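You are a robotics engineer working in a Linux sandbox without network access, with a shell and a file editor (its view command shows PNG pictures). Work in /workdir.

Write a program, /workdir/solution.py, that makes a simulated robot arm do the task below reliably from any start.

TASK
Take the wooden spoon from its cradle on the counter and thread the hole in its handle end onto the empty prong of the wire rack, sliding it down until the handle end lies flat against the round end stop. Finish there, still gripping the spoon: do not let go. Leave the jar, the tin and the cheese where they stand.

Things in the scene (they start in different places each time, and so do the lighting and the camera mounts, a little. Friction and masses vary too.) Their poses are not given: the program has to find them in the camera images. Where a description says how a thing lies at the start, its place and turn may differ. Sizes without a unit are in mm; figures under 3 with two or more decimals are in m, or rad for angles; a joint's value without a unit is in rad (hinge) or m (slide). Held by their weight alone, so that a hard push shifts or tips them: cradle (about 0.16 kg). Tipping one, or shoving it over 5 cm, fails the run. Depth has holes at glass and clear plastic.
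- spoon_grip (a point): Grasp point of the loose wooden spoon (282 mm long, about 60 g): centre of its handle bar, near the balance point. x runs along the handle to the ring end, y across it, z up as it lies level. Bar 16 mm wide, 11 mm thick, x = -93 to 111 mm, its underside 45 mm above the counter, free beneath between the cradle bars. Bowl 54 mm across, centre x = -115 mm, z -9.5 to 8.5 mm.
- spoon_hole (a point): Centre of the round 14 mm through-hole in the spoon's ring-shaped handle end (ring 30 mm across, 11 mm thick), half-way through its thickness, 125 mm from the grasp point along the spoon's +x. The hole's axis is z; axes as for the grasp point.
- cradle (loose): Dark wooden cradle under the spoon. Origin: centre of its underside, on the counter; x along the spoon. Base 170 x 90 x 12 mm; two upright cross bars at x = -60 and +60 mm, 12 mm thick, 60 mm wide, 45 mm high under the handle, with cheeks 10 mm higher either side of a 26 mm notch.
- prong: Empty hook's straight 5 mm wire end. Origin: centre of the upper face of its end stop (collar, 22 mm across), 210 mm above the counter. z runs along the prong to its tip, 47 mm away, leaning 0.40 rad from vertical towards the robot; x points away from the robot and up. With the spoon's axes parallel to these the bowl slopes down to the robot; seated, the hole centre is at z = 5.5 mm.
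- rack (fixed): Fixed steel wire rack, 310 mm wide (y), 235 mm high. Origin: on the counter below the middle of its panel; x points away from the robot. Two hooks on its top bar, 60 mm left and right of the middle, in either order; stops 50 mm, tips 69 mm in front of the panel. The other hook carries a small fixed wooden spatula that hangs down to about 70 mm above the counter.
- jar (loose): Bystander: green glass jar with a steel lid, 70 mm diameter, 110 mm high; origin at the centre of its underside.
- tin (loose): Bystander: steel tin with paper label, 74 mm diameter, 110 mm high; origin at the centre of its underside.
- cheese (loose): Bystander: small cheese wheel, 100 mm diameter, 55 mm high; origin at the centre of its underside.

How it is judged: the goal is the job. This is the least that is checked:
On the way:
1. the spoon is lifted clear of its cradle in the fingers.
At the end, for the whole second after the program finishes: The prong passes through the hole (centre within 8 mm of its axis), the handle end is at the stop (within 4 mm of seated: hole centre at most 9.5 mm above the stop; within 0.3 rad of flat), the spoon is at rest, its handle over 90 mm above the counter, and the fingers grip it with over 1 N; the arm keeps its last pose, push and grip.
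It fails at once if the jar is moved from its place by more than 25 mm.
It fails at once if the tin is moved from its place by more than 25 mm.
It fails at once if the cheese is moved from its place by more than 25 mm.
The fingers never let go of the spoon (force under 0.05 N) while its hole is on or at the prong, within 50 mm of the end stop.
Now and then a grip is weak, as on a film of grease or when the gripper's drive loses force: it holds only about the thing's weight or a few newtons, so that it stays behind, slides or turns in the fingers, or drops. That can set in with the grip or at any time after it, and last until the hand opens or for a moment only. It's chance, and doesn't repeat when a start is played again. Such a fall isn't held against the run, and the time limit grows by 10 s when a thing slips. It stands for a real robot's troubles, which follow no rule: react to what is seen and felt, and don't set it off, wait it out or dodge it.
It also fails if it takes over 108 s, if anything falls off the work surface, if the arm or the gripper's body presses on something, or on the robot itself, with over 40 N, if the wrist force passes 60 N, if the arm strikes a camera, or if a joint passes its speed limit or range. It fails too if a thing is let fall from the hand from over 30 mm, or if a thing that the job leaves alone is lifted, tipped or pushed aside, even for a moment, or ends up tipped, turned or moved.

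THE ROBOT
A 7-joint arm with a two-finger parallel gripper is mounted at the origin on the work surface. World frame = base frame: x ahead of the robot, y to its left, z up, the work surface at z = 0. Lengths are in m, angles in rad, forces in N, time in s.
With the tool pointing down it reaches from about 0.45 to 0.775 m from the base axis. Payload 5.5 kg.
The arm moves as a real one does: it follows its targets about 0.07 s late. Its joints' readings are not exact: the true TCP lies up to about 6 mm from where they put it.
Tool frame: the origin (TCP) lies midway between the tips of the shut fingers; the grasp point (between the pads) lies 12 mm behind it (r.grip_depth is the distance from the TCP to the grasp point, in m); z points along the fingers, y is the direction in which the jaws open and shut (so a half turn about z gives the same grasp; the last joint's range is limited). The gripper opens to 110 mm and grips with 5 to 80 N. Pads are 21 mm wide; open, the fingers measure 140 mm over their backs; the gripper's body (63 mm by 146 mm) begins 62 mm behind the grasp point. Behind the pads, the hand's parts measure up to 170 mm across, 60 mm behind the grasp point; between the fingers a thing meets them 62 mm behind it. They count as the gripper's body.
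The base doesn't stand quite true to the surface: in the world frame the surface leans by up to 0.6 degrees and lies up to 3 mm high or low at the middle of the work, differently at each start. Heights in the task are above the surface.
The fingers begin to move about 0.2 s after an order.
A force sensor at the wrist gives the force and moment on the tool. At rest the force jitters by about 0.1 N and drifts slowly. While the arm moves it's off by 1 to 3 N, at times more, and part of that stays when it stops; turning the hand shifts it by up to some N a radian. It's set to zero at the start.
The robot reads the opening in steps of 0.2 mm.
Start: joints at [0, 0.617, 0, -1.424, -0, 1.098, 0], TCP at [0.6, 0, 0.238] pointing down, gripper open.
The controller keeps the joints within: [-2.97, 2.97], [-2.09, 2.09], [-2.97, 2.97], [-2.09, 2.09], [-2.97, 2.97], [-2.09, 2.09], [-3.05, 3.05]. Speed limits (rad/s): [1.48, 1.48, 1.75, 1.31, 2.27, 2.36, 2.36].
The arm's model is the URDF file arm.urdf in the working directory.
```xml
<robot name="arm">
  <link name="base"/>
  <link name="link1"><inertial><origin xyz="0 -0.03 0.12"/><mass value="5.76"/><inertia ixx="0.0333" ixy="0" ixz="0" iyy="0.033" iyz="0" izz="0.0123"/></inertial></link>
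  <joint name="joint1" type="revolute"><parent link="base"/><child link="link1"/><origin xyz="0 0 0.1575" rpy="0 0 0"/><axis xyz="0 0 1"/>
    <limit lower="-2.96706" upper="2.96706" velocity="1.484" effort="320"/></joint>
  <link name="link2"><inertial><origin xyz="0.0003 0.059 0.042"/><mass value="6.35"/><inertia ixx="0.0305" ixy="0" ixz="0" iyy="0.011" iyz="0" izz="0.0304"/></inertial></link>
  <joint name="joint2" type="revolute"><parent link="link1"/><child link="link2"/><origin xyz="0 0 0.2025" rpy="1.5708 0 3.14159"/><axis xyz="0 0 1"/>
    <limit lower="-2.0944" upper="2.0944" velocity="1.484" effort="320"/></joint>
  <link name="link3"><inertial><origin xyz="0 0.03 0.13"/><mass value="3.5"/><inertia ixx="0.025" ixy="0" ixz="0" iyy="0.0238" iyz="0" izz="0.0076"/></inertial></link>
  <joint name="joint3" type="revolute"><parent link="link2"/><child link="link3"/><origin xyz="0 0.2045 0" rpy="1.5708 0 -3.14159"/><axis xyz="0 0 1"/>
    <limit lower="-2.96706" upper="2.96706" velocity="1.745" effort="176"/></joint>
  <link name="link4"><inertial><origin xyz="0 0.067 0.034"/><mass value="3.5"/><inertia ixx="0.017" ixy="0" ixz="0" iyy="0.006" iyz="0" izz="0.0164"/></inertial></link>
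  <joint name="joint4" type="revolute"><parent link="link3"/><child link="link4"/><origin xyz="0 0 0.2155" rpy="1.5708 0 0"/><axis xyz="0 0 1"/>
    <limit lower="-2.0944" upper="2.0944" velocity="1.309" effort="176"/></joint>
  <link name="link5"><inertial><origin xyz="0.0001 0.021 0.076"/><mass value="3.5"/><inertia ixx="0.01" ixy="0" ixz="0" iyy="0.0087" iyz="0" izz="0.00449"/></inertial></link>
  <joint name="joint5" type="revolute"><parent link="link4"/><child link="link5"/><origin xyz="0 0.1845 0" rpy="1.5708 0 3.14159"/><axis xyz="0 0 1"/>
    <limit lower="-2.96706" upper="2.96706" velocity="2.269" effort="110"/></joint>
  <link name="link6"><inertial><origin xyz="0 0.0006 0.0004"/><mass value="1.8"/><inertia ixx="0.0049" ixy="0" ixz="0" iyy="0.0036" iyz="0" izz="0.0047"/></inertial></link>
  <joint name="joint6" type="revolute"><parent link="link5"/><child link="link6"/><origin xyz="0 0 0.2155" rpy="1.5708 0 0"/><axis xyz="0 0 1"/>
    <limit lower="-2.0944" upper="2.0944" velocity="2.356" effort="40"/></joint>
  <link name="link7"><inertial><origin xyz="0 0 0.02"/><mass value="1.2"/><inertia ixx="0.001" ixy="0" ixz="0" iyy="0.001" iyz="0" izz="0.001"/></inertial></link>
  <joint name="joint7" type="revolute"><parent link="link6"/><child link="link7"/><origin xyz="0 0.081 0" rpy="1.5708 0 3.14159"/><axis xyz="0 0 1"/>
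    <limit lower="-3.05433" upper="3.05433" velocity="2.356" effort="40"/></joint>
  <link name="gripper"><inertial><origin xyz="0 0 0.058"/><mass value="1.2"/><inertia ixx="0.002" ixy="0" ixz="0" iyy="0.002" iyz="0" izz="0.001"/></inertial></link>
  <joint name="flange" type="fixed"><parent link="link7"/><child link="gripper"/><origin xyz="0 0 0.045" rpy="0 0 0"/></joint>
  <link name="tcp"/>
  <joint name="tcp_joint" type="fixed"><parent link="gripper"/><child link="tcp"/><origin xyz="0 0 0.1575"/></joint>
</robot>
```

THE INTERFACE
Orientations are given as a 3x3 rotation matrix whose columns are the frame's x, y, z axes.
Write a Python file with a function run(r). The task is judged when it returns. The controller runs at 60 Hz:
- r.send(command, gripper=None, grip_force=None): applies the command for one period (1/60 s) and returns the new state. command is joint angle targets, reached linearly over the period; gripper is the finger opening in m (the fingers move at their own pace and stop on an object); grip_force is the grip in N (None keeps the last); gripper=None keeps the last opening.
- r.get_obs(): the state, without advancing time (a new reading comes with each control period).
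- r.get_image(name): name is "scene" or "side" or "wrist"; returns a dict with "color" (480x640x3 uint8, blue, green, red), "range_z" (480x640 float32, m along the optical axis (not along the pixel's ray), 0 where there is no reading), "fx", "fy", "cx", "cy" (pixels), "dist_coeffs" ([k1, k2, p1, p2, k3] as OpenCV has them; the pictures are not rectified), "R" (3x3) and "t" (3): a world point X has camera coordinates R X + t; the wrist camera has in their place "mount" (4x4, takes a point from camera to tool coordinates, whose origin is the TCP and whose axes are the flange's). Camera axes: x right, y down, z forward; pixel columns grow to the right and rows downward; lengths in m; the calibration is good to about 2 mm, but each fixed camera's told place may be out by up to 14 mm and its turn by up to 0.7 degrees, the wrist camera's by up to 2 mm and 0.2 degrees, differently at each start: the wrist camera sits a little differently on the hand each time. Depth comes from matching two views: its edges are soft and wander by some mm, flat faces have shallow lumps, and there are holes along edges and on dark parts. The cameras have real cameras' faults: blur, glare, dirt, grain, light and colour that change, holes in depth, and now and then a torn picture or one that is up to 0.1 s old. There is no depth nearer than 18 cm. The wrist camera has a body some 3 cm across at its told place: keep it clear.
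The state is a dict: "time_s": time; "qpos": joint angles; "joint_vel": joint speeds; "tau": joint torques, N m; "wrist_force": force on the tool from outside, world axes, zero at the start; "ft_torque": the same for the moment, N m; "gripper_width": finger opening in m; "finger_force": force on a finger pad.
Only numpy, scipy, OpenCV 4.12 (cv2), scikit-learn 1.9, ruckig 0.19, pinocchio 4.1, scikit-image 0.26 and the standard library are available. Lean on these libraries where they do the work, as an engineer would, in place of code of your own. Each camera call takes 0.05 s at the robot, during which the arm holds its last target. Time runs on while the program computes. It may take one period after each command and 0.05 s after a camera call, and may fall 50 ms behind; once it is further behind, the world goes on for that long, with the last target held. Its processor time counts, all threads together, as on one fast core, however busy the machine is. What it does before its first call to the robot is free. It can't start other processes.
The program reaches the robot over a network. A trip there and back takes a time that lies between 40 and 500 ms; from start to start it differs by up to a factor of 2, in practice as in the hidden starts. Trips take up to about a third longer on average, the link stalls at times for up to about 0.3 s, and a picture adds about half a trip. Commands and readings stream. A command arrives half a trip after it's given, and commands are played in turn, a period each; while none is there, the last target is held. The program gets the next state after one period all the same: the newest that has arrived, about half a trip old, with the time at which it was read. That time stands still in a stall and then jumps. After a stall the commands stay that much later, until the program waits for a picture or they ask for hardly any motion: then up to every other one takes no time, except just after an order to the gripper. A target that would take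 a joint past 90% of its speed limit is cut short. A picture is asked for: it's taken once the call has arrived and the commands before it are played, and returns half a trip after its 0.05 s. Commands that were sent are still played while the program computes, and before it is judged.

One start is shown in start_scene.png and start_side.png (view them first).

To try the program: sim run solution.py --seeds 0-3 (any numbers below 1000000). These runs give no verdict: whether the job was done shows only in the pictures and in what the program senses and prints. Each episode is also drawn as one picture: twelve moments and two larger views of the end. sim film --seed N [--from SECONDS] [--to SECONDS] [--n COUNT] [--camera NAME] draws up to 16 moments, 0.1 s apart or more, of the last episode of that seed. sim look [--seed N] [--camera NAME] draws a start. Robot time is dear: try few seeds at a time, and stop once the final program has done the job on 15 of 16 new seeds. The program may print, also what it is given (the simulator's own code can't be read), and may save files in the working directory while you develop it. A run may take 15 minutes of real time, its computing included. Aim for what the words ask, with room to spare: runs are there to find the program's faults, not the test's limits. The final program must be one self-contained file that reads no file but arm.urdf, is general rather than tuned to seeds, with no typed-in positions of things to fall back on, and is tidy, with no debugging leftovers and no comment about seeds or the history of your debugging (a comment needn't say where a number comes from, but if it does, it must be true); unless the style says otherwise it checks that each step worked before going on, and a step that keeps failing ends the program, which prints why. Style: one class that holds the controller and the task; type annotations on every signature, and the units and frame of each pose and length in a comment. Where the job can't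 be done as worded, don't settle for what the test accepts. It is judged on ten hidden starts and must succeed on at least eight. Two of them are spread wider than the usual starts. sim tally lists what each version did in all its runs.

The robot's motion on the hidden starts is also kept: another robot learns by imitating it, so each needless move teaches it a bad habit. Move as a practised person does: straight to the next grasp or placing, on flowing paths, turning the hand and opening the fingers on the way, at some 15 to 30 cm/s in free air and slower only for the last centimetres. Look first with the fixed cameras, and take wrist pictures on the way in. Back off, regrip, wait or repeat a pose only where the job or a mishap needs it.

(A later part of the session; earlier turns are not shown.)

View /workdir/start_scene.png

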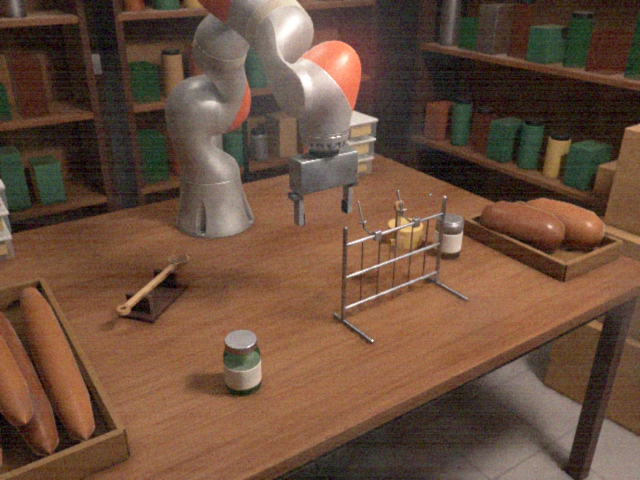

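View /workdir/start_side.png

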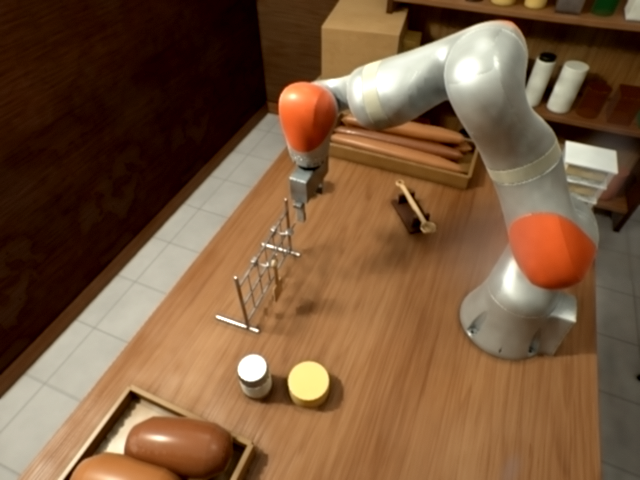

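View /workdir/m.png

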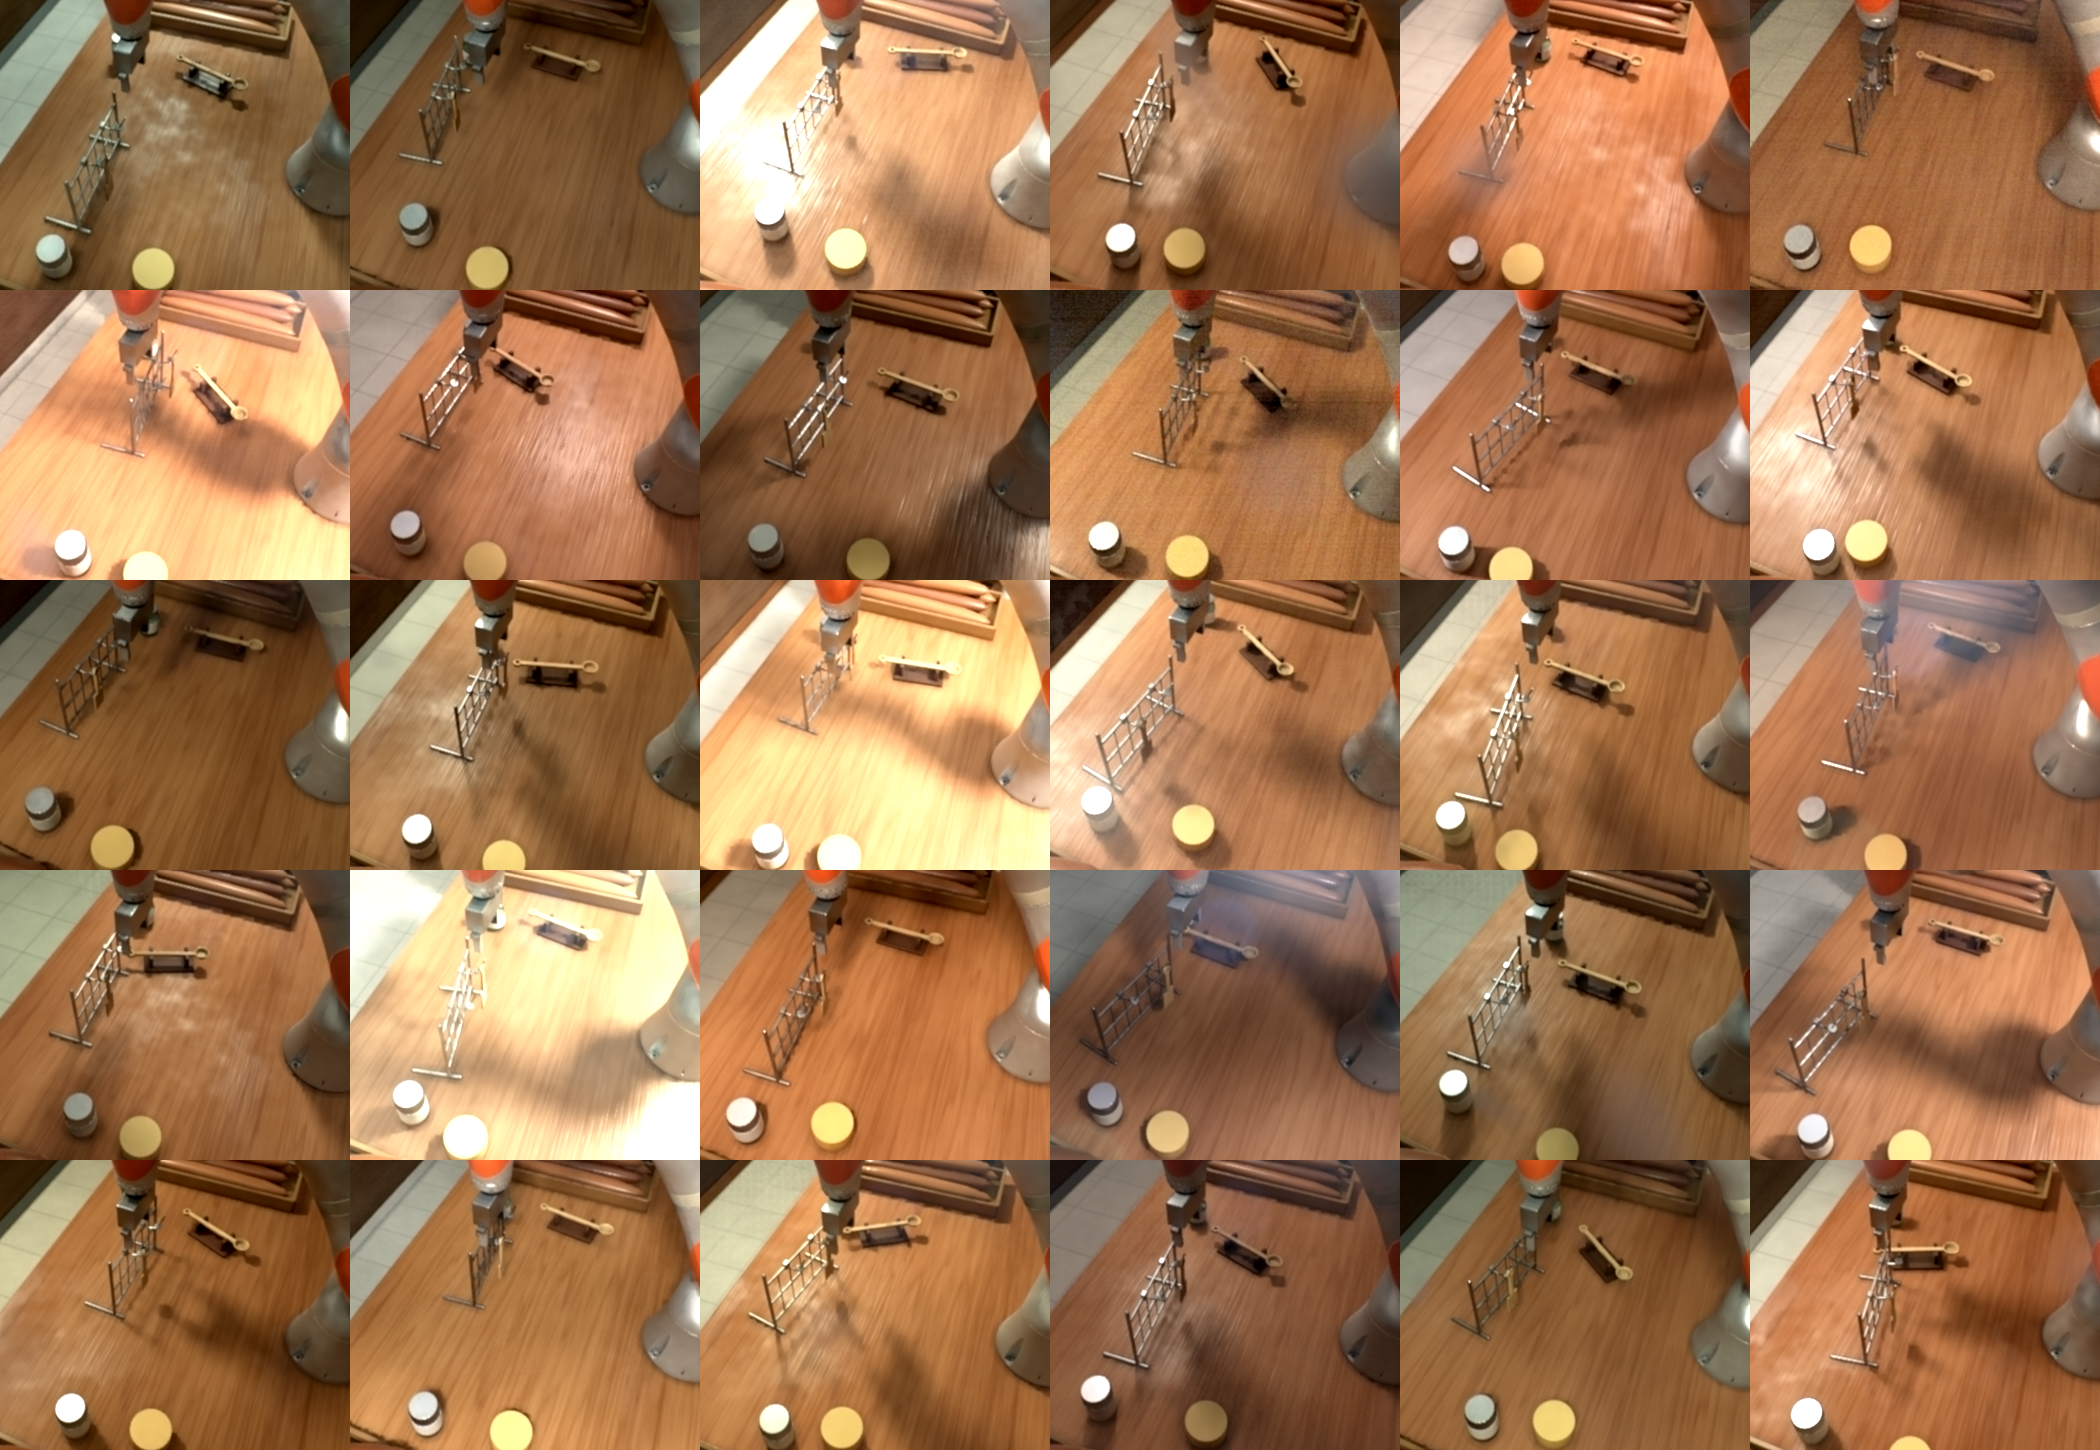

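```bash
cd /workdir; cat > solution.py <<'E'
"""Take the wooden spoon from its cradle and thread its hole onto the rack's empty prong.

Lengths are in m, angles in rad, forces in N and times in s. A pose is a 4x4 matrix that
takes points from the named frame to the world frame, unless its comment names another.
"""
from __future__ import annotations

from typing import Any, Callable, Iterable, Sequence

import cv2
import numpy as np
import pinocchio as pin
from scipy.interpolate import BSpline, CubicSpline
from scipy.optimize import least_squares
from scipy.spatial import cKDTree
from scipy.spatial.transform import Rotation

Array = np.ndarray
State = dict[str, Any]
View = dict[str, Any]

PERIOD = 1 / 60  # s, one command

# Spoon frame (m): origin at the handle's centre, x to the ring, z up.
HANDLE_X = (-0.093, 0.111)
HANDLE_HALF_WIDTH = 0.008
HALF_THICKNESS = 0.0055
HOLE_X, HOLE_RADIUS, RING_RADIUS = 0.125, 0.007, 0.015
BOWL_X, BOWL_RADIUS = -0.115, 0.027
CRADLED_HEIGHT = 0.0505  # m, of the spoon frame above the counter

# Prong frame (m): origin on the upper face of the end stop, z along the wire to its tip.
PRONG_LENGTH, PRONG_RADIUS, COLLAR_RADIUS = 0.047, 0.0025, 0.011
PRONG_LEAN = 0.40  # rad from vertical, towards the robot

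# Rack frame (m): origin on the counter, x away from the robot, z up.
HOOK_Y, STOP_X, STOP_Z = 0.060, -0.050, 0.210
RACK_RODS = np.array(  # one end, the other end, radius
    [(0, y, 0.005, 0, y, 0.230, 0.005) for y in (-0.15, 0.15)]
    + [(-0.06, y, 0.005, 0.06, y, 0.005, 0.005) for y in (-0.15, 0.15)]
    + [(0, -0.15, z, 0, 0.15, z, r) for z, r in ((0.035, 0.003), (0.115, 0.003), (0.195, 0.004))]
    + [(0, y, 0.194, -0.02, y, 0.190, PRONG_RADIUS) for y in (-HOOK_Y, HOOK_Y)]
    + [(-0.02, y, 0.190, -0.044, y, 0.197, PRONG_RADIUS) for y in (-HOOK_Y, HOOK_Y)]
    + [(STOP_X, y, STOP_Z, -0.0675, y, 0.2515, PRONG_RADIUS) for y in (-HOOK_Y, HOOK_Y)])

# Tool frame (m): spheres (x, y, z, radius) round the gripper's body, the wrist and the camera.
HAND_SPHERES = np.array(
    [(0, y, z, 0.038) for y in (-0.05, -0.025, 0, 0.025, 0.05) for z in (-0.105, -0.135)]
    + [(0, 0, -0.19, 0.055), (0, 0, -0.28, 0.08), (-0.077, 0, -0.137, 0.024)])
# Spoon frame (m): spheres round the spoon.
SPOON_SPHERES = np.array([(x, 0, 0, RING_RADIUS) for x in np.linspace(-0.085, HOLE_X, 11)]
                         + [(BOWL_X, 0, 0, BOWL_RADIUS)])

# The hand grips a little towards the ring, which keeps the ring in the wrist camera's view,
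# and leans towards it, so that the elbow stays in range when the spoon slopes at the prong.
GRIP_X = 0.028  # m, spoon frame
GRIP_LEAN = 0.30  # rad
GRIP_FORCE = 40.0  # N
OPENING = 0.050  # m between the pads on the way to a grasp

FREE_SPEED, NEAR_SPEED, SLIDE_SPEED = 0.28, 0.08, 0.04  # m/s of the TCP
TURN_SPEED = 1.0  # rad/s of the hand


class SpoonThreader:
    """Controller and task: finds the things, picks the spoon up and seats it on the prong."""

    def __init__(self, robot: Any) -> None:
        self.robot = robot
        self.model = pin.buildModelFromUrdf("arm.urdf")
        self.data = self.model.createData()
        self.tcp_frame = self.model.getFrameId("tcp")
        self.state: State = robot.get_obs()
        self.q = np.array(self.state["qpos"])  # rad, the last joint target sent
        self.rack = np.eye(4)  # pose of the rack
        self.hook_y = HOOK_Y  # m, rack frame: the empty hook
        self.prong = np.eye(4)  # pose of the prong
        self.held: Array | None = None  # pose of the gripped spoon in the tool frame

    # ------------------------------------------------------------------ geometry

    @staticmethod
    def pose(shift: Sequence[float] = (0, 0, 0), turn: Sequence[float] = (0, 0, 0)) -> Array:
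        """Pose from a translation (m) and a rotation vector (rad), both in the parent frame."""
        result = np.eye(4)
        result[:3, :3] = pin.exp3(np.array(turn, float))
        result[:3, 3] = shift
        return result

    @staticmethod
    def apply(pose: Array, points: Array) -> Array:
        """Points (m) given in a pose's own frame, expressed in its parent frame."""
        return points @ pose[:3, :3].T + pose[:3, 3]

    @staticmethod
    def local(pose: Array, points: Array) -> Array:
        """Points (m) given in a pose's parent frame, expressed in its own frame."""
        return (points - pose[:3, 3]) @ pose[:3, :3]

    @staticmethod
    def rod_distance(points: Array, rods: Array) -> Array:
        """Distance (m) from each point to the surface of the nearest rod, all in one frame."""
        axis = rods[:, 3:6] - rods[:, :3]
        offset = points[:, None] - rods[:, :3]
        along = np.clip(np.einsum("prk,rk->pr", offset, axis) / (axis ** 2).sum(1), 0, 1)
        return (np.linalg.norm(offset - along[..., None] * axis, axis=2) - rods[:, 6]).min(1)

    @staticmethod
    def outline_distance(x: Array, y: Array) -> Array:
        """Signed distance (m) to the outline of handle and ring; x, y in the spoon frame (m)."""
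        bar = np.maximum(np.abs(y) - HANDLE_HALF_WIDTH, np.maximum(HANDLE_X[0] - x, x - HOLE_X))
        radius = np.hypot(x - HOLE_X, y)
        return np.maximum(np.minimum(bar, radius - RING_RADIUS), HOLE_RADIUS - radius)

    def prong_on(self, rack: Array) -> Array:
        """Pose of the empty prong for a pose of the rack."""
        return rack @ self.pose((STOP_X, self.hook_y, STOP_Z), (0, -PRONG_LEAN, 0))

    def grasp(self, along: float, lean: float, above: float = 0.0) -> Array:
        """Tool pose in the spoon frame, its pads at x = along, z = above (m), leaning (rad)."""
        return (self.pose((along, 0, above), (0, np.pi + lean, 0))
                @ self.pose((0, 0, self.robot.grip_depth)))

    def threaded(self, held: Array, swing: float, height: float) -> Array:
        """Tool pose that has the hole on the prong's axis, at z = height (m, prong frame).

        held is the spoon's pose in the tool frame; swing (rad) turns it about the prong.
        """
        return (self.prong @ self.pose((0, 0, height), (0, 0, swing))
                @ self.pose((-HOLE_X, 0, 0)) @ np.linalg.inv(held))

    def rack_clearance(self, tools: Iterable[Array], held: Array | None) -> float:
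        """Least gap (m) between the rack and the hand, with its spoon, over some tool poses."""
        half = self.state["gripper_width"] / 2 if held is not None else OPENING / 2
        fingers = [(0, s * (half + 0.008), z, 0.013) for s in (-1, 1) for z in (-0.01, -0.03, -0.05)]
        spheres = np.vstack([HAND_SPHERES, fingers])
        if held is not None:
            spoon = np.c_[self.apply(held, SPOON_SPHERES[:, :3]), SPOON_SPHERES[:, 3]]
            spheres = np.vstack([spheres, spoon])
        centres = np.array([self.apply(tool, spheres[:, :3]) for tool in tools])
        spatula = (-0.058, -self.hook_y, 0.09, -0.058, -self.hook_y, 0.22, 0.02)
        gaps = self.rod_distance(self.local(self.rack, centres.reshape(-1, 3)),
                                 np.vstack([RACK_RODS, spatula]))
        return float((gaps.reshape(len(centres), -1) - spheres[:, 3]).min())

    # ------------------------------------------------------------------ motion

    def fk(self, q: Array) -> Array:
        """Tool pose at the joint angles q (rad)."""
        pin.framesForwardKinematics(self.model, self.data, q)
        return self.data.oMf[self.tcp_frame].homogeneous.copy()

    def ik(self, tool: Array, seed: Array) -> Array | None:
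        """Joint angles (rad) near the seed for a tool pose, elbow up; None if out of reach."""
        q = seed.copy()
        for _ in range(40):
            now = self.fk(q)
            error = np.r_[tool[:3, 3] - now[:3, 3], pin.log3(tool[:3, :3] @ now[:3, :3].T)]
            if np.linalg.norm(error) < 1e-5:
                return q if np.all(np.abs(q) < self.model.upperPositionLimit - 0.025) else None
            jac = pin.computeFrameJacobian(self.model, self.data, q, self.tcp_frame,
                                           pin.LOCAL_WORLD_ALIGNED)
            jac[:, 2] = 0
            step = jac.T @ np.linalg.solve(jac @ jac.T + 1e-5 * np.eye(6), error)
            q += step * min(1.0, 0.4 / np.abs(step).max())
        return None

    def reachable(self, tool: Array) -> bool:
        """Whether the arm reaches a tool pose with some of its elbow's range to spare."""
        seed = np.array([np.arctan2(tool[1, 3], tool[0, 3]), 0.6, 0, -1.5, 0, 1.0, 0])
        seed[6] = seed[0] - self.heading(tool)
        q = self.ik(tool, seed)
        return q is not None and abs(q[3]) < self.model.upperPositionLimit[3] - 0.05

    @staticmethod
    def heading(tool: Array) -> float:
        """Turn (rad) of the hand about the vertical, within half a turn of pointing outwards."""
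        outwards = np.arctan2(tool[1, 3], tool[0, 3])
        turn = np.arctan2(-tool[0, 1], tool[1, 1]) - outwards
        return float(outwards + (turn + np.pi) % (2 * np.pi) - np.pi)

    def curve(self, goal: Array, via: Sequence[Array] = (),
              turning: tuple[float, float] = (0.0, 1.0)) -> list[Array]:
        """Tool poses on a spline from here to the goal pose, drawn to via points (m, world).

        The hand turns between the two shares of the path's length given as turning.
        """
        start = self.fk(self.q)
        control = np.array([start[:3, 3], *via, goal[:3, 3]])
        degree = min(3, len(control) - 1)
        knots = np.r_[[0] * degree, np.linspace(0, 1, len(control) - degree + 1), [1] * degree]
        spline, fine = BSpline(knots, control, degree), np.linspace(0, 1, 400)
        length = np.r_[0, np.cumsum(np.linalg.norm(np.diff(spline(fine), axis=0), axis=1) + 1e-9)]
        shares = np.linspace(0, 1, 61)
        places = spline(np.interp(shares * length[-1], length, fine))
        headings = [self.heading(start), self.heading(goal)]
        tilts = [self.pose(turn=(0, 0, -h))[:3, :3] @ t[:3, :3] for h, t in zip(headings, (start, goal))]
        tilting = pin.log3(tilts[0].T @ tilts[1])
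        ramp = np.clip((shares - turning[0]) / (turning[1] - turning[0]), 0, 1)
        tools = []
        for place, done in zip(places, ramp ** 2 * (3 - 2 * ramp)):
            tool = self.pose(place, (0, 0, headings[0] + done * (headings[1] - headings[0])))
            tool[:3, :3] = tool[:3, :3] @ tilts[0] @ pin.exp3(done * tilting)
            tools.append(tool)
        return tools

    def trajectory(self, tools: Sequence[Array], speed: float = FREE_SPEED,
                   ending: tuple[float, float] = (0.0, FREE_SPEED)) -> Array | None:
        """Joint targets (rad), one a period, through tool poses; None if one is out of reach.

        speed (m/s) holds until the last stretch, given as ending = (length in m, speed in m/s).
        """
        joints = [self.q]
        for tool in tools[1:]:
            q = self.ik(tool, joints[-1])
            if q is None:
                return None
            joints.append(q)
        poses = np.array(tools)
        steps = np.linalg.norm(np.diff(poses[:, :3, 3], axis=0), axis=1)
        turns = Rotation.from_matrix(poses[:-1, :3, :3].transpose(0, 2, 1) @ poses[1:, :3, :3])
        ahead = np.maximum(steps.sum() - np.cumsum(steps) - ending[0], 0)
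        limit = np.minimum(speed, np.sqrt(ending[1] ** 2 + 2 * 0.5 * ahead))
        spans = np.max([steps / limit, turns.magnitude() / TURN_SPEED, np.full(len(steps), 1e-4),
                        (np.abs(np.diff(joints, axis=0)) / (0.7 * self.model.velocityLimit)).max(1)],
                       axis=0)
        times = np.r_[0, np.cumsum(spans)]
        window = np.hanning(int(np.interp(speed, (SLIDE_SPEED, FREE_SPEED), (15, 35))))
        ticks = np.arange(-len(window) + 1, times[-1] / PERIOD + len(window)) * PERIOD
        progress = np.convolve(np.interp(ticks, times, np.arange(len(times))),
                               window / window.sum(), "valid")
        return CubicSpline(np.arange(len(joints)), joints)(progress[1:])

    def send(self, q: Array, opening: float | None = None) -> None:
        """Command the joint angles q (rad) and, if given, the fingers' opening (m)."""
        self.q = q
        self.state = self.robot.send(q, opening, None if opening is None else GRIP_FORCE)

    def hold(self, duration: float, opening: float | None = None) -> None:
        """Stay in place for a duration (s); opening in m."""
        for _ in range(round(duration / PERIOD)):
            self.send(self.q, opening)

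    def play(self, targets: Array | None, opening: float | None = None,
             stop: Callable[[], bool] | None = None) -> bool:
        """Send joint targets (rad) and the opening (m); brake and return False once stop holds."""
        if targets is None:
            raise RuntimeError("the path is out of the arm's reach")
        for index, q in enumerate(targets):
            self.send(q, opening)
            if stop is not None and stop():
                rest = targets[index:]
                count = int(np.clip(np.abs(rest[:2] - q).max() / PERIOD / 0.05, 1, 15))
                for tick in np.cumsum(np.linspace(1, 0, count + 1)[1:]):
                    self.send(np.array([np.interp(tick, np.arange(len(rest)), c) for c in rest.T]))
                return False
        return True

    def transfer(self, goal: Array, rise: float, turning: tuple[float, float]) -> Array:
        """Joint targets (rad) of the lowest arc to a tool pose that stays clear of the rack.

        The arc sets off upwards, by rise (m) or more.
        """
        start, end = self.fk(self.q)[:3, 3], goal[:3, 3]
        at_ends = self.rack_clearance([self.fk(self.q), goal], self.held)
        best, best_gap = None, -np.inf
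        for extra in (0.0, 0.03, 0.06, 0.10, 0.15):
            for inwards in (0.0, 0.06):
                top = max(start[2] + rise, end[2]) + extra
                via = [start + (0, 0, rise + extra), np.r_[(0.35 * start + 0.65 * end)[:2], top]]
                via[1][:2] *= max(1 - inwards / np.hypot(*via[1][:2]), 0)
                tools = self.curve(goal, via, turning)
                gap = self.rack_clearance(tools, self.held)
                if gap > best_gap and (targets := self.trajectory(tools)) is not None:
                    best, best_gap = targets, gap
                    if gap > min(0.035, at_ends - 0.002):
                        return best
        if best is None or best_gap < min(0.005, at_ends - 0.005):
            raise RuntimeError("no clear path within the arm's reach")
        return best

    # ------------------------------------------------------------------ perception

    def look(self, camera: str) -> View:
        """Take a picture; adds its camera's pose and matrix, and its points (m, world)."""
        if camera == "wrist":
            self.hold(0.15)
        view = dict(self.robot.get_image(camera))
        self.state = self.robot.get_obs()
        if camera == "wrist":
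            view["tool"] = self.fk(np.array(self.state["qpos"]))
            view["pose"] = view["tool"] @ view["mount"]
        else:
            view["pose"] = np.linalg.inv(np.vstack([np.c_[view["R"], view["t"]], (0, 0, 0, 1)]))
        view["matrix"] = np.array([[view["fx"], 0, view["cx"]], [0, view["fy"], view["cy"]], [0, 0, 1]])
        depth = view["range_z"]
        rows, cols = np.nonzero((depth > 0) & (depth < 2.2))
        pixels = np.c_[cols, rows].astype(np.float32)[:, None]
        rays = cv2.undistortPoints(pixels, view["matrix"], np.asarray(view["dist_coeffs"]))[:, 0]
        view["points"] = self.apply(view["pose"], np.c_[rays, np.ones(len(rays))] * depth[rows, cols, None])
        return view

    def counter(self, points: Array) -> Array:
        """Pose of the counter's plane, fitted to points (m, world): z up, origin under the base."""
        near = points[::11]
        near = near[(np.abs(near[:, 2]) < 0.05) & (np.abs(near[:, 0] - 0.55) < 0.35) & (np.abs(near[:, 1]) < 0.5)]
        design = np.c_[near[:, :2], np.ones(len(near))]
        plane = np.array([0, 0, np.median(near[:, 2])])
        for _ in range(6):
            off = np.abs(design @ plane - near[:, 2])
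            keep = off <= 2.5 * np.median(off)
            plane = np.linalg.lstsq(design[keep], near[keep, 2], rcond=None)[0]
        return self.pose((0, 0, plane[2]), (plane[1], -plane[0], 0))

    @staticmethod
    def raster(points: Array, corner: Array, shape: tuple[int, int], cell: float) -> Array:
        """Top z (m) of the points in each cell of an x, y grid from a corner (m); -1 if none."""
        index = np.floor((points[:, :2] - corner) / cell).astype(int)
        inside = np.all((index >= 0) & (index < shape), axis=1)
        top = np.full(shape, -1, np.float32)
        np.maximum.at(top, tuple(index[inside].T), points[inside, 2].astype(np.float32))
        return top

    @staticmethod
    def match(maps: Sequence[Array], template: Callable[[Array, Array], Array], half: float,
              cell: float, headings: Array, allowed: Array | float = 1.0) -> tuple[float, Array, float]:
        """Best score, place (m from the grid's corner) and heading (rad) of a planar template.

        The template weighs x, y (m) of its own frame out to half (m). Maps from different
        cameras may disagree by two cells.
        """
        ticks = np.arange(-round(half / cell), round(half / cell) + 1) * cell
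        x, y = np.meshgrid(ticks, ticks, indexing="ij")
        best = (-np.inf, np.zeros(2), 0.0)
        for heading in headings:
            c, s = np.cos(heading), np.sin(heading)
            kernel = template(c * x + s * y, c * y - s * x).astype(np.float32)
            scores = [cv2.filter2D(m, -1, kernel, borderType=cv2.BORDER_CONSTANT) for m in maps]
            score = allowed * np.mean([0.9 * cv2.dilate(m, np.ones((5, 5))) + 0.1 * m for m in scores], 0)
            peak = np.unravel_index(score.argmax(), score.shape)
            if score[peak] > best[0]:
                best = (float(score[peak]), (np.array(peak) + 0.5) * cell, float(heading))
        return best

    def survey(self) -> Array | None:
        """Find the rack and its empty hook with the fixed cameras; returns the spoon's rough pose."""
        clouds = [self.look(camera)["points"] for camera in ("scene", "side")]
        clouds = [self.local(self.counter(points), points) for points in clouds]
        clouds = [points[(points[:, 2] > 0.035) & (points[:, 2] < 0.21)] for points in clouds]
        cell, corner, shape = 0.006, np.array([0.15, -0.6]), (130, 200)  # m, world
        x, y = (np.indices(shape) + 0.5) * cell + corner[:, None, None]
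        in_reach = (np.hypot(x, y) > 0.3) & (np.abs(y) < 0.5)

        def layer(points: Array, low: float, high: float, spread: int) -> Array:
            part = points[(points[:, 2] > low) & (points[:, 2] < high)]
            filled = (self.raster(part, corner, shape, cell) > 0).astype(np.float32)
            return cv2.dilate(filled, np.ones((spread, spread)))

        def panel(x: Array, y: Array) -> Array:
            on = (np.abs(x) < 0.008) & (np.abs(y) < 0.158)
            off = (np.abs(x) < 0.035) & (np.abs(y) < 0.2) & ((np.abs(x) > 0.02) | (np.abs(y) > 0.165))
            return on / on.sum() - off / off.sum()

        def stick(x: Array, y: Array) -> Array:
            on = (np.abs(x) < 0.14) & (np.abs(y) < 0.009)
            off = (np.abs(x) < 0.185) & (np.abs(y) < 0.06) & ((np.abs(x) > 0.15) | (np.abs(y) > 0.032))
            return on / on.sum() - 2.5 * off / off.sum()

        maps = [np.mean([layer(p, z, z + 0.03, 3) for z in (0.12, 0.15, 0.18)], 0) for p in clouds]
        score, place, heading = self.match(maps, panel, 0.2, cell, np.arange(-0.8, 0.81, 0.04), in_reach)
        self.rack = self.pose((*(corner + place), 0), (0, 0, heading))
        clouds_at_rack = [self.local(self.rack, points) for points in clouds]
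        front = np.vstack(clouds_at_rack)
        front = front[(np.abs(front[:, 0] + 0.058) < 0.022) & (front[:, 2] > 0.08) & (front[:, 2] < 0.18)]
        right, left = (np.sum(np.abs(front[:, 1] - y) < 0.04) for y in (-HOOK_Y, HOOK_Y))
        print("rack", score, self.rack[:2, 3], heading, right, left)
        if score < 0.15 or max(left, right) < 1.5 * min(left, right) + 20:
            return None
        self.hook_y = HOOK_Y if right > left else -HOOK_Y
        self.prong = self.prong_on(self.rack)

        clouds = [points[(np.abs(at[:, 0] + 0.03) > 0.055) | (np.abs(at[:, 1]) > 0.17)]
                  for points, at in zip(clouds, clouds_at_rack)]
        maps = [layer(points, 0.035, 0.12, 2) for points in clouds]
        score, place, heading = self.match(maps, stick, 0.19, cell, np.arange(-1.57, 1.57, 0.07), in_reach)
        print("spoon", score, corner + place, heading)
        return self.pose((*(corner + place), CRADLED_HEIGHT), (0, 0, heading)) if score > 0.4 else None

    def find_spoon(self, view: View, around: Array, radius: float, headings: Array) -> Array | None:
        """Pose of the lying spoon in a wrist picture, within radius (m) of a point (m, world)."""
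        counter = self.counter(view["points"])
        points = self.local(counter, view["points"])
        points = points[points[:, 2] < 0.09]
        cell, size = 0.003, round(2 * (radius + 0.15) / 0.003)
        corner = around[:2] - radius - 0.15
        top = self.raster(points, corner, (size, size), cell)
        disc = cv2.getStructuringElement(cv2.MORPH_ELLIPSE, (15, 15))
        ground = cv2.dilate(cv2.erode(np.where(top < -0.5, np.float32(1), top), disc), disc)
        ridges = (top - ground > 0.006).astype(np.float32)

        def shape(x: Array, y: Array) -> Array:
            edge = self.outline_distance(x, y)
            bowl = np.hypot(x - BOWL_X, y) - BOWL_RADIUS
            on = (edge < 0) * np.where(x > HANDLE_X[1], 3.0, 1.0) + 0.5 * (np.abs(bowl + 0.003) < 0.003)
            off = (np.abs(np.minimum(edge, bowl) - 0.008) < 0.004) * np.where(x > HANDLE_X[1], 3.0, 1.0)
            return on / on.sum() - off / off.sum()

        score, place, heading = self.match([ridges], shape, 0.153, cell, headings)
        spoon = self.pose((*(corner + place), 0), (0, 0, heading))
        grid = np.argwhere(ridges > 0)
        crest = self.local(spoon, np.c_[corner + (grid + 0.5) * cell, top[tuple(grid.T)]])
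        crest = crest[self.outline_distance(crest[:, 0], crest[:, 1]) < 0]
        if score < 0.3 or len(crest) < 50:
            return None
        slope, height = least_squares(lambda p: p[0] * crest[:, 0] + p[1] - crest[:, 2],
                                      (0, np.median(crest[:, 2])), loss="cauchy", f_scale=0.002).x
        spoon = spoon @ self.pose((0, 0, height - HALF_THICKNESS), (0, -np.arctan(slope), 0))

        def moved(p: Array) -> Array:
            return self.pose(p[:3], (0, p[3], p[4]))

        def misfit(p: Array, face: Array) -> Array:
            x, y, z = self.local(moved(p), face).T
            return np.r_[np.maximum(self.outline_distance(x, y) + 0.001, 0), 0.5 * (z - HALF_THICKNESS)]

        points = points[np.all(np.abs(self.local(spoon, points)) < (0.16, 0.03, 0.02), axis=1)]
        for gate in (0.007, 0.003, 0.0015):
            at = self.local(spoon, points)
            face = at[(self.outline_distance(at[:, 0], at[:, 1]) < gate) & (at[:, 0] > HANDLE_X[0] + 0.01)
                      & (np.abs(at[:, 2] - HALF_THICKNESS) < 0.001 + gate / 2)]
            if len(face) < 200:
                return None
            ring = face[:, 0] > HANDLE_X[1]
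            sample = np.vstack([face[ring][::1 + ring.sum() // 1000], face[~ring][::1 + len(face) // 1500]])
            spoon = spoon @ moved(least_squares(misfit, np.zeros(5), args=(sample,), loss="soft_l1",
                                                f_scale=0.001, x_scale=(1, 1, 1, 10, 10), max_nfev=15).x)
        turns = np.linspace(0, 2 * np.pi, 24, endpoint=False)
        rim = np.c_[HOLE_X + 0.011 * np.cos(turns), 0.011 * np.sin(turns)]
        seen = np.mean(cKDTree(face[:, :2]).query(rim)[0] < 0.002)
        in_hole = np.mean(np.hypot(face[:, 0] - HOLE_X, face[:, 1]) < HOLE_RADIUS - 0.001)
        print("find", score, seen, in_hole, spoon[:3, 3], spoon[2, 0])
        view["counter"] = counter
        return counter @ spoon if seen > 0.7 else None

    def find_prong(self, view: View) -> bool:
        """Refine the poses of rack and prong from a wrist picture; False if it shows too little."""
        counter = self.counter(view["points"])
        rack = counter @ self.pose((*self.local(counter, self.rack[:3, 3])[:2], 0),
                                   (0, 0, np.arctan2(self.rack[1, 0], self.rack[0, 0])))
        at = self.local(rack, view["points"])
        points = view["points"][(np.abs(at[:, 0] + 0.03) < 0.09) & (np.abs(at[:, 1]) < 0.2) & (at[:, 2] > 0.1)]

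        # The tip is the highest thing about the hook, and gives the fit its start.
        at = self.local(rack, points)
        tip = self.apply(self.prong_on(np.eye(4)), np.array([0, 0, PRONG_LENGTH - 0.007]))
        high = at[(np.linalg.norm((at - tip)[:, :2], axis=1) < 0.045) & (np.abs(at[:, 2] - tip[2]) < 0.007)]
        if len(high) < 10:
            return False
        rack = rack @ self.pose((*(np.median(high, axis=0) - tip)[:2], 0))

        def hook_distance(at: Array) -> Array:
            radial = np.hypot(at[:, 0], at[:, 1])
            wire = np.hypot(radial, at[:, 2] - np.clip(at[:, 2], 0, PRONG_LENGTH - 0.001)) - PRONG_RADIUS
            collar = np.hypot(np.maximum(radial - COLLAR_RADIUS + 0.0005, 0), at[:, 2])
            return np.where(np.abs(wire) < collar, wire, collar)

        def rack_misfit(p: Array, sample: Array) -> Array:
            trial = rack @ self.pose(p[:3], (0, 0, p[3]))
            return np.minimum(self.rod_distance(self.local(trial, sample), RACK_RODS),
                              hook_distance(self.local(self.prong_on(trial), sample)))

        points_few = points[::1 + len(points) // 1200]
        for gate in (0.012, 0.004):
            sample = points_few[rack_misfit(np.zeros(4), points_few) < gate]
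            if len(sample) < 50:
                return False
            p = least_squares(rack_misfit, np.zeros(4), args=(sample,), loss="cauchy", f_scale=gate / 4,
                              x_scale=(1, 1, 1, 10), max_nfev=10).x
            rack = rack @ self.pose(p[:3], (0, 0, p[3]))

        prong = self.prong_on(rack)
        at = self.local(prong, points)
        at = at[(hook_distance(at) < 0.003) & (at[:, 2] > -0.003)]
        if len(at) < 100:
            return False
        shift = least_squares(lambda p: hook_distance(at - p), np.zeros(3), loss="cauchy", f_scale=0.0007).x
        at = (at - shift)[np.abs(hook_distance(at - shift)) < 0.0012]
        on_wire, on_collar = np.sum(at[:, 2] > 0.01), np.sum(at[:, 2] < 0.002)
        print("prong", shift * 1000, on_wire, on_collar, self.local(self.prong, prong[:3, 3]) * 1000)
        if on_wire < 40 or on_collar < 150:
            return False
        self.rack, self.prong = rack, prong @ self.pose(shift)
        return True

    # ------------------------------------------------------------------ task

    def choose_swing(self, held: Array) -> float | None:
        """Least turn (rad) about the prong at which the arm can thread a spoon held so (tool frame)."""
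        for swing in (0.0, -0.2, 0.2, -0.4, 0.4, -0.6, 0.6, -0.8, 0.8):
            if all(self.reachable(self.threaded(held, swing, z)) for z in (HALF_THICKNESS, 0.07)):
                return swing
        return None

    def choose_grasp(self, spoon: Array) -> Array:
        """Tool pose in the spoon frame that suits both the pick, at the spoon's pose, and the prong."""
        best, best_cost = None, np.inf
        for lean in GRIP_LEAN + np.array([0, 0.07, 0.14, -0.1, -0.2, -0.3]):
            grasp = self.grasp(GRIP_X, lean)
            tools = [spoon @ grasp, self.overlook(spoon @ grasp)]
            swing = self.choose_swing(np.linalg.inv(grasp))
            if swing is None or not all(map(self.reachable, tools)):
                continue
            cost = abs(swing) + abs(lean - GRIP_LEAN) + 40 * max(0.02 - self.rack_clearance(tools, None), 0)
            if cost < best_cost:
                best, best_cost = grasp, cost
            if cost == 0:
                break
        if best is None:
            raise RuntimeError("no grasp of the spoon is in reach")
        return best

    def overlook(self, tool: Array) -> Array:
        """Tool pose on the way in to a grasp pose, from which the wrist camera has depth on the spoon."""
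        return tool @ self.pose((-0.02, 0, -0.14))

    def holding(self) -> bool:
        """Whether the fingers are stopped by something as wide as the handle."""
        return abs(self.state["gripper_width"] - 2 * HANDLE_HALF_WIDTH) < 0.004

    def execute(self) -> None:
        rough = self.survey()
        grasp = self.choose_grasp(rough)
        self.play(self.transfer(self.overlook(rough @ grasp), 0.06, (0.1, 1.0)), OPENING)
        view = self.look("wrist")
        h = np.arctan2(rough[1, 0], rough[0, 0])
        spoon = self.find_spoon(view, rough[:3, 3], 0.04, h + np.arange(-0.16, 0.17, 0.04))
        grasp = self.choose_grasp(spoon)
        goal = spoon @ grasp
        via = [self.apply(goal, np.array([0, 0, -0.06]))]
        self.play(self.trajectory(self.curve(goal, via, (0, 0.7)), 0.2, (0.02, NEAR_SPEED)))
        for _ in range(150):
            self.send(self.q, 0.0)
            if self.state["finger_force"] > 0.5 * GRIP_FORCE:
                break
        self.held = np.linalg.inv(grasp)
        swing = self.choose_swing(self.held)
        seat = self.threaded(self.held, swing, HALF_THICKNESS)
        watch = seat.copy()
        watch[:3, 3] = self.prong[:3, 3] - seat[:3, :3] @ self.apply(view["mount"], np.array([0.062, -0.06, 0.255]))
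        self.play(self.transfer(watch, 0.14, (0.1, 1.0)))
        view = self.look("wrist")
        if not self.find_prong(view):
            return
        swing = self.choose_swing(self.held)
        via = [self.threaded(self.held, swing, z)[:3, 3] for z in (0.11, 0.085)]
        self.play(self.trajectory(self.curve(self.threaded(self.held, swing, 0.062), via), 0.2, (0.01, SLIDE_SPEED)))
        self.look("wrist")
        self.play(self.trajectory(self.curve(self.threaded(self.held, swing, 0.010)), SLIDE_SPEED))
        self.hold(0.6)
        self.play(self.trajectory(self.curve(self.threaded(self.held, swing, 0.002)), 0.004))
        self.hold(0.5)
        self.look("wrist")


def run(r: Any) -> None:
    SpoonThreader(r).execute()
E
cat > dev/harness.py <<'E'


import pickle as _pk, time as _tm, traceback as _tb
np.set_printoptions(precision=4, suppress=True, linewidth=170)
class _Rec:
    def __init__(s, r): s.r=r; s.log=[]; s.pics=[]; s.grip_depth=r.grip_depth; s.c=None
    def get_obs(s): return s.r.get_obs()
    def send(s, q, g=None, f=None):
        o=s.r.send(q,g,f); s.log.append((np.array(q),g,o)); return o
    def get_image(s, n):
        im=s.r.get_image(n); c=s.c
        s.pics.append(dict(im, name=n, obs=s.r.get_obs(), i=len(s.log), held=None if c.held is None else c.held.copy(), prong=c.prong.copy(), rack=c.rack.copy(), hook_y=c.hook_y)); return im
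def run(r):
    rec=_Rec(r); c=rec.c=SpoonThreader(rec)
    try: c.execute()
    except Exception: print(_tb.format_exc())
    name=f"r_{rec.pics[0]['t'][0]:.4f}_{int(_tm.time())%100000}"
    print("saved",name)
    _pk.dump(dict(pics=rec.pics,log=rec.log,prong=c.prong,rack=c.rack,held=c.held),open(f'/workdir/data/{name}.pkl','wb'))
E
cat > dev/go.sh <<'E'
#!/bin/bash
cd /workdir; cat solution.py dev/harness.py $2 > dev/build.py; sim run dev/build.py --seeds $1
E
chmod +x dev/go.sh
cat > dev/off.py <<'E'
import sys,os,pickle,glob,time,numpy as np,cv2
os.chdir('/workdir');sys.path.insert(0,'/workdir')
from solution import *
np.set_printoptions(precision=4,suppress=True,linewidth=170)
Q0=np.array([0,.6173,0,-1.4244,0,1.0983,0])
class Fake:
    grip_depth=.0125
    def __init__(s): s.q=Q0;s.im={}
    def get_obs(s): return dict(qpos=s.q,gripper_width=.016,finger_force=0,time_s=0)
    def send(s,q,g=None,f=None): return s.get_obs()
    def get_image(s,n): return s.im[n]
def view(c,im):
    n='wrist' if 'mount' in im else 'scene';c.robot.im[n]=im;c.robot.q=im['q'] if 'q' in im else im['obs']['qpos'];c.q=c.robot.q;return c.look(n)
E
cat > dev/t1.py <<'E'
from off import *
for f in sorted(glob.glob('data/s0_*'))+sorted(glob.glob('data/p1_*')):
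    d=pickle.load(open(f,'rb'));r=Fake();c=SpoonThreader(r);print(f)
    r.im=dict(scene=d['scene'][0],side=d['side'][0]) if 's0' in f else dict(scene=d['pics'][0],side=d['pics'][1])
    t=time.process_time();S=c.survey();t1=time.process_time();g=c.choose_grasp(S);T=c.transfer(c.overlook(S@g),.06,(.1,1));print(t1-t,time.process_time()-t1,len(T)/60,g[2,0],c.choose_swing(np.linalg.inv(g)))
    if 'p1' in f:
        h=np.arctan2(S[1,0],S[0,0])
        for i in (5,6):
            t=time.process_time();s=c.find_spoon(view(c,d['pics'][i]),S[:3,3],.04,h+np.arange(-.16,.17,.04));print(c.apply(s,np.array([.125,0,0])),time.process_time()-t)
        R=c.rack.copy()
        for i in (2,4):
            c.rack=R;t=time.process_time();print(c.find_prong(view(c,d['pics'][i])),c.prong[:3,3],np.arctan2(c.rack[1,0],c.rack[0,0]),time.process_time()-t)
E
cd dev; OMP_NUM_THREADS=1 python t1.py
```

```text
data/s0_1799214901_0.pkl
rack 0.33484917879104614 [0.699 0.159] -0.15999999999999948 57 484
spoon 0.7863820195198059 [ 0.483 -0.171] -0.30999999999999894
0.37555281600000007 0.008621966999999953 1.5166666666666666 0.29552020666133927 0.0
data/s0_1799214901_1.pkl
rack 0.44905751943588257 [0.639 0.177] -0.1999999999999995 16 470
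spoon 0.8945761919021606 [ 0.459 -0.303] -0.23999999999999888
0.37479724700000006 0.010880256999999949 1.9166666666666667 0.29552020666133927 0.0
data/s0_1799214901_2.pkl
rack 0.45982909202575684 [0.687 0.045] 6.661338147750939e-16 324 1
spoon 0.8524329662322998 [ 0.519 -0.231] -0.029999999999998694
0.37743875300000007 0.010937587999999998 1.6166666666666667 0.29552020666133927 0.0
data/s0_1799214901_3.pkl
rack 0.5104692578315735 [0.633 0.051] 0.20000000000000084 8 239
spoon 0.9002933502197266 [ 0.465 -0.309] 0.11000000000000143
0.3268402229999998 0.0070984680000001354 1.8333333333333333 0.29552020666133927 0.0
data/p1_0.588_0.103.pkl
rack 0.554449737071991 [0.591 0.099] 0.12000000000000077 13 266
spoon 0.8883397579193115 [ 0.429 -0.201] -0.09999999999999876
0.37499203999999975 0.008577401000000151 1.6 0.29552020666133927 0.0
find 0.8235993385314941 1.0 0.0 [ 0.4372 -0.2062  0.0504] 0.0011132880489933398
[ 0.5613 -0.2214  0.056 ] 0.10754568500000028
find 0.6038581132888794 1.0 0.0 [ 0.4372 -0.2064  0.0504] 0.002138286463579803
[ 0.5613 -0.2218  0.056 ] 0.09140676499999989
prong [-0.6734  0.6506 -0.1602] 224 555 [10.9845 -7.5413  1.9563]
True [0.5581 0.0276 0.2157] 0.14671127022064434 0.10013144299999999
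prong [-0.1072 -0.0937 -0.3453] 248 615 [ 0.885  -1.408   1.0541]
True [0.5587 0.0262 0.2166] 0.14832142547192356 0.1017111289999999
data/p1_0.667_0.218.pkl
rack 0.46079114079475403 [0.663 0.219] -0.11999999999999944 6 395
spoon 0.885932207107544 [ 0.453 -0.309] -0.23999999999999888
0.344069347 0.007250525999999979 1.95 0.29552020666133927 0.0
find 0.8224858045578003 1.0 0.0 [ 0.4561 -0.3045  0.0506] 0.00018367997668705422
[ 0.5768 -0.3361  0.0477] 0.09246516799999993
find 0.6092202663421631 1.0 0.0 [ 0.4559 -0.3049  0.0506] 0.000558401696754472
[ 0.5766 -0.3364  0.0478] 0.08782677700000008
prong [-0.3404  0.4495 -0.0333] 209 485 [10.1313  4.2141 -2.6068]
True [0.6167 0.1688 0.2114] -0.10442268911008758 0.08640365099999991
prong [-0.1314 -0.0606 -0.1129] 260 578 [2.1332 0.0846 0.6867]
True [0.6183 0.1687 0.2127] -0.10159881352928551 0.091312587
data/p1_0.688_0.057.pkl
rack 0.43092596530914307 [0.687 0.063] 6.661338147750939e-16 352 9
spoon 0.8890571594238281 [ 0.471 -0.333] -0.7999999999999994
0.3141145270000001 0.0070971859999997555 2.15 0.29552020666133927 0.0
find 0.8265025615692139 1.0 0.0 [ 0.4801 -0.3346  0.0501] -0.0002436293936582126
[ 0.5671 -0.4242  0.0567] 0.0878033330000001
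find 0.6394030451774597 1.0 0.0 [ 0.4799 -0.3348  0.0501] -0.000993436875250336
[ 0.5669 -0.4243  0.0562] 0.09404223200000006
prong [ 0.2275  0.0117 -0.674 ] 239 549 [12.2972  0.2272  1.0633]
True [0.6484 0.1232 0.2152] -0.001651350697421505 0.08246849699999981
prong [ 0.0668  0.3717 -0.6324] 274 578 [ 0.2157 -0.2739  0.7343]
True [0.6486 0.1233 0.2154] -0.0007980627976115359 0.08623888300000004
```

```bash
cd /workdir; python - <<'E'
s=open('solution.py').read()
s=s.replace("""            self.send(q, opening)
            if stop""","""            self.send(q, opening if index > 0.4 * len(targets) else None)
            if stop""")
open('solution.py','w').write(s)
E
dev/go.sh 6; dev/go.sh 30
```

```text
seed 6: ran (17.36 s, 0.51 s of it while the program computed)
  peaks (forces smoothed over 0.04 s; joint_speed as a share of its limit): {'wrist_N': 5.58, 'joint_speed': 0.42}
  printed:
    rack 0.554449737071991 [0.591 0.099] 0.12000000000000077 13 266
    spoon 0.8883397579193115 [ 0.429 -0.201] -0.09999999999999876
    find 0.6141234636306763 1.0 0.0 [ 0.4376 -0.2057  0.0503] 0.00145108189420241
    prong [-0.3125  0.4168 -0.2489] 286 754 [10.9584 -7.7107  2.1457]
    saved r_-0.3021_15705
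seed 6 drawn, picture: /workdir/pics/film_8_6.png
1 run
seed 30: ran (19.47 s, 0.53 s of it while the program computed)
  peaks (forces smoothed over 0.04 s; joint_speed as a share of its limit): {'wrist_N': 5.67, 'joint_speed': 0.58}
  printed:
    rack 0.4920802712440491 [0.693 0.093] 0.0400000000000007 19 327
    spoon 0.7761569023132324 [ 0.561 -0.165] 0.46000000000000196
    find 0.618464469909668 1.0 0.0 [ 0.5576 -0.1605  0.0504] -0.0001562010322672983
    prong [-0.6565  0.2072 -0.1895] 292 628 [-10.0487  -1.6148   5.2983]
    saved r_-0.3380_15722
seed 30 drawn, picture: /workdir/pics/film_9_30.png
1 run
```

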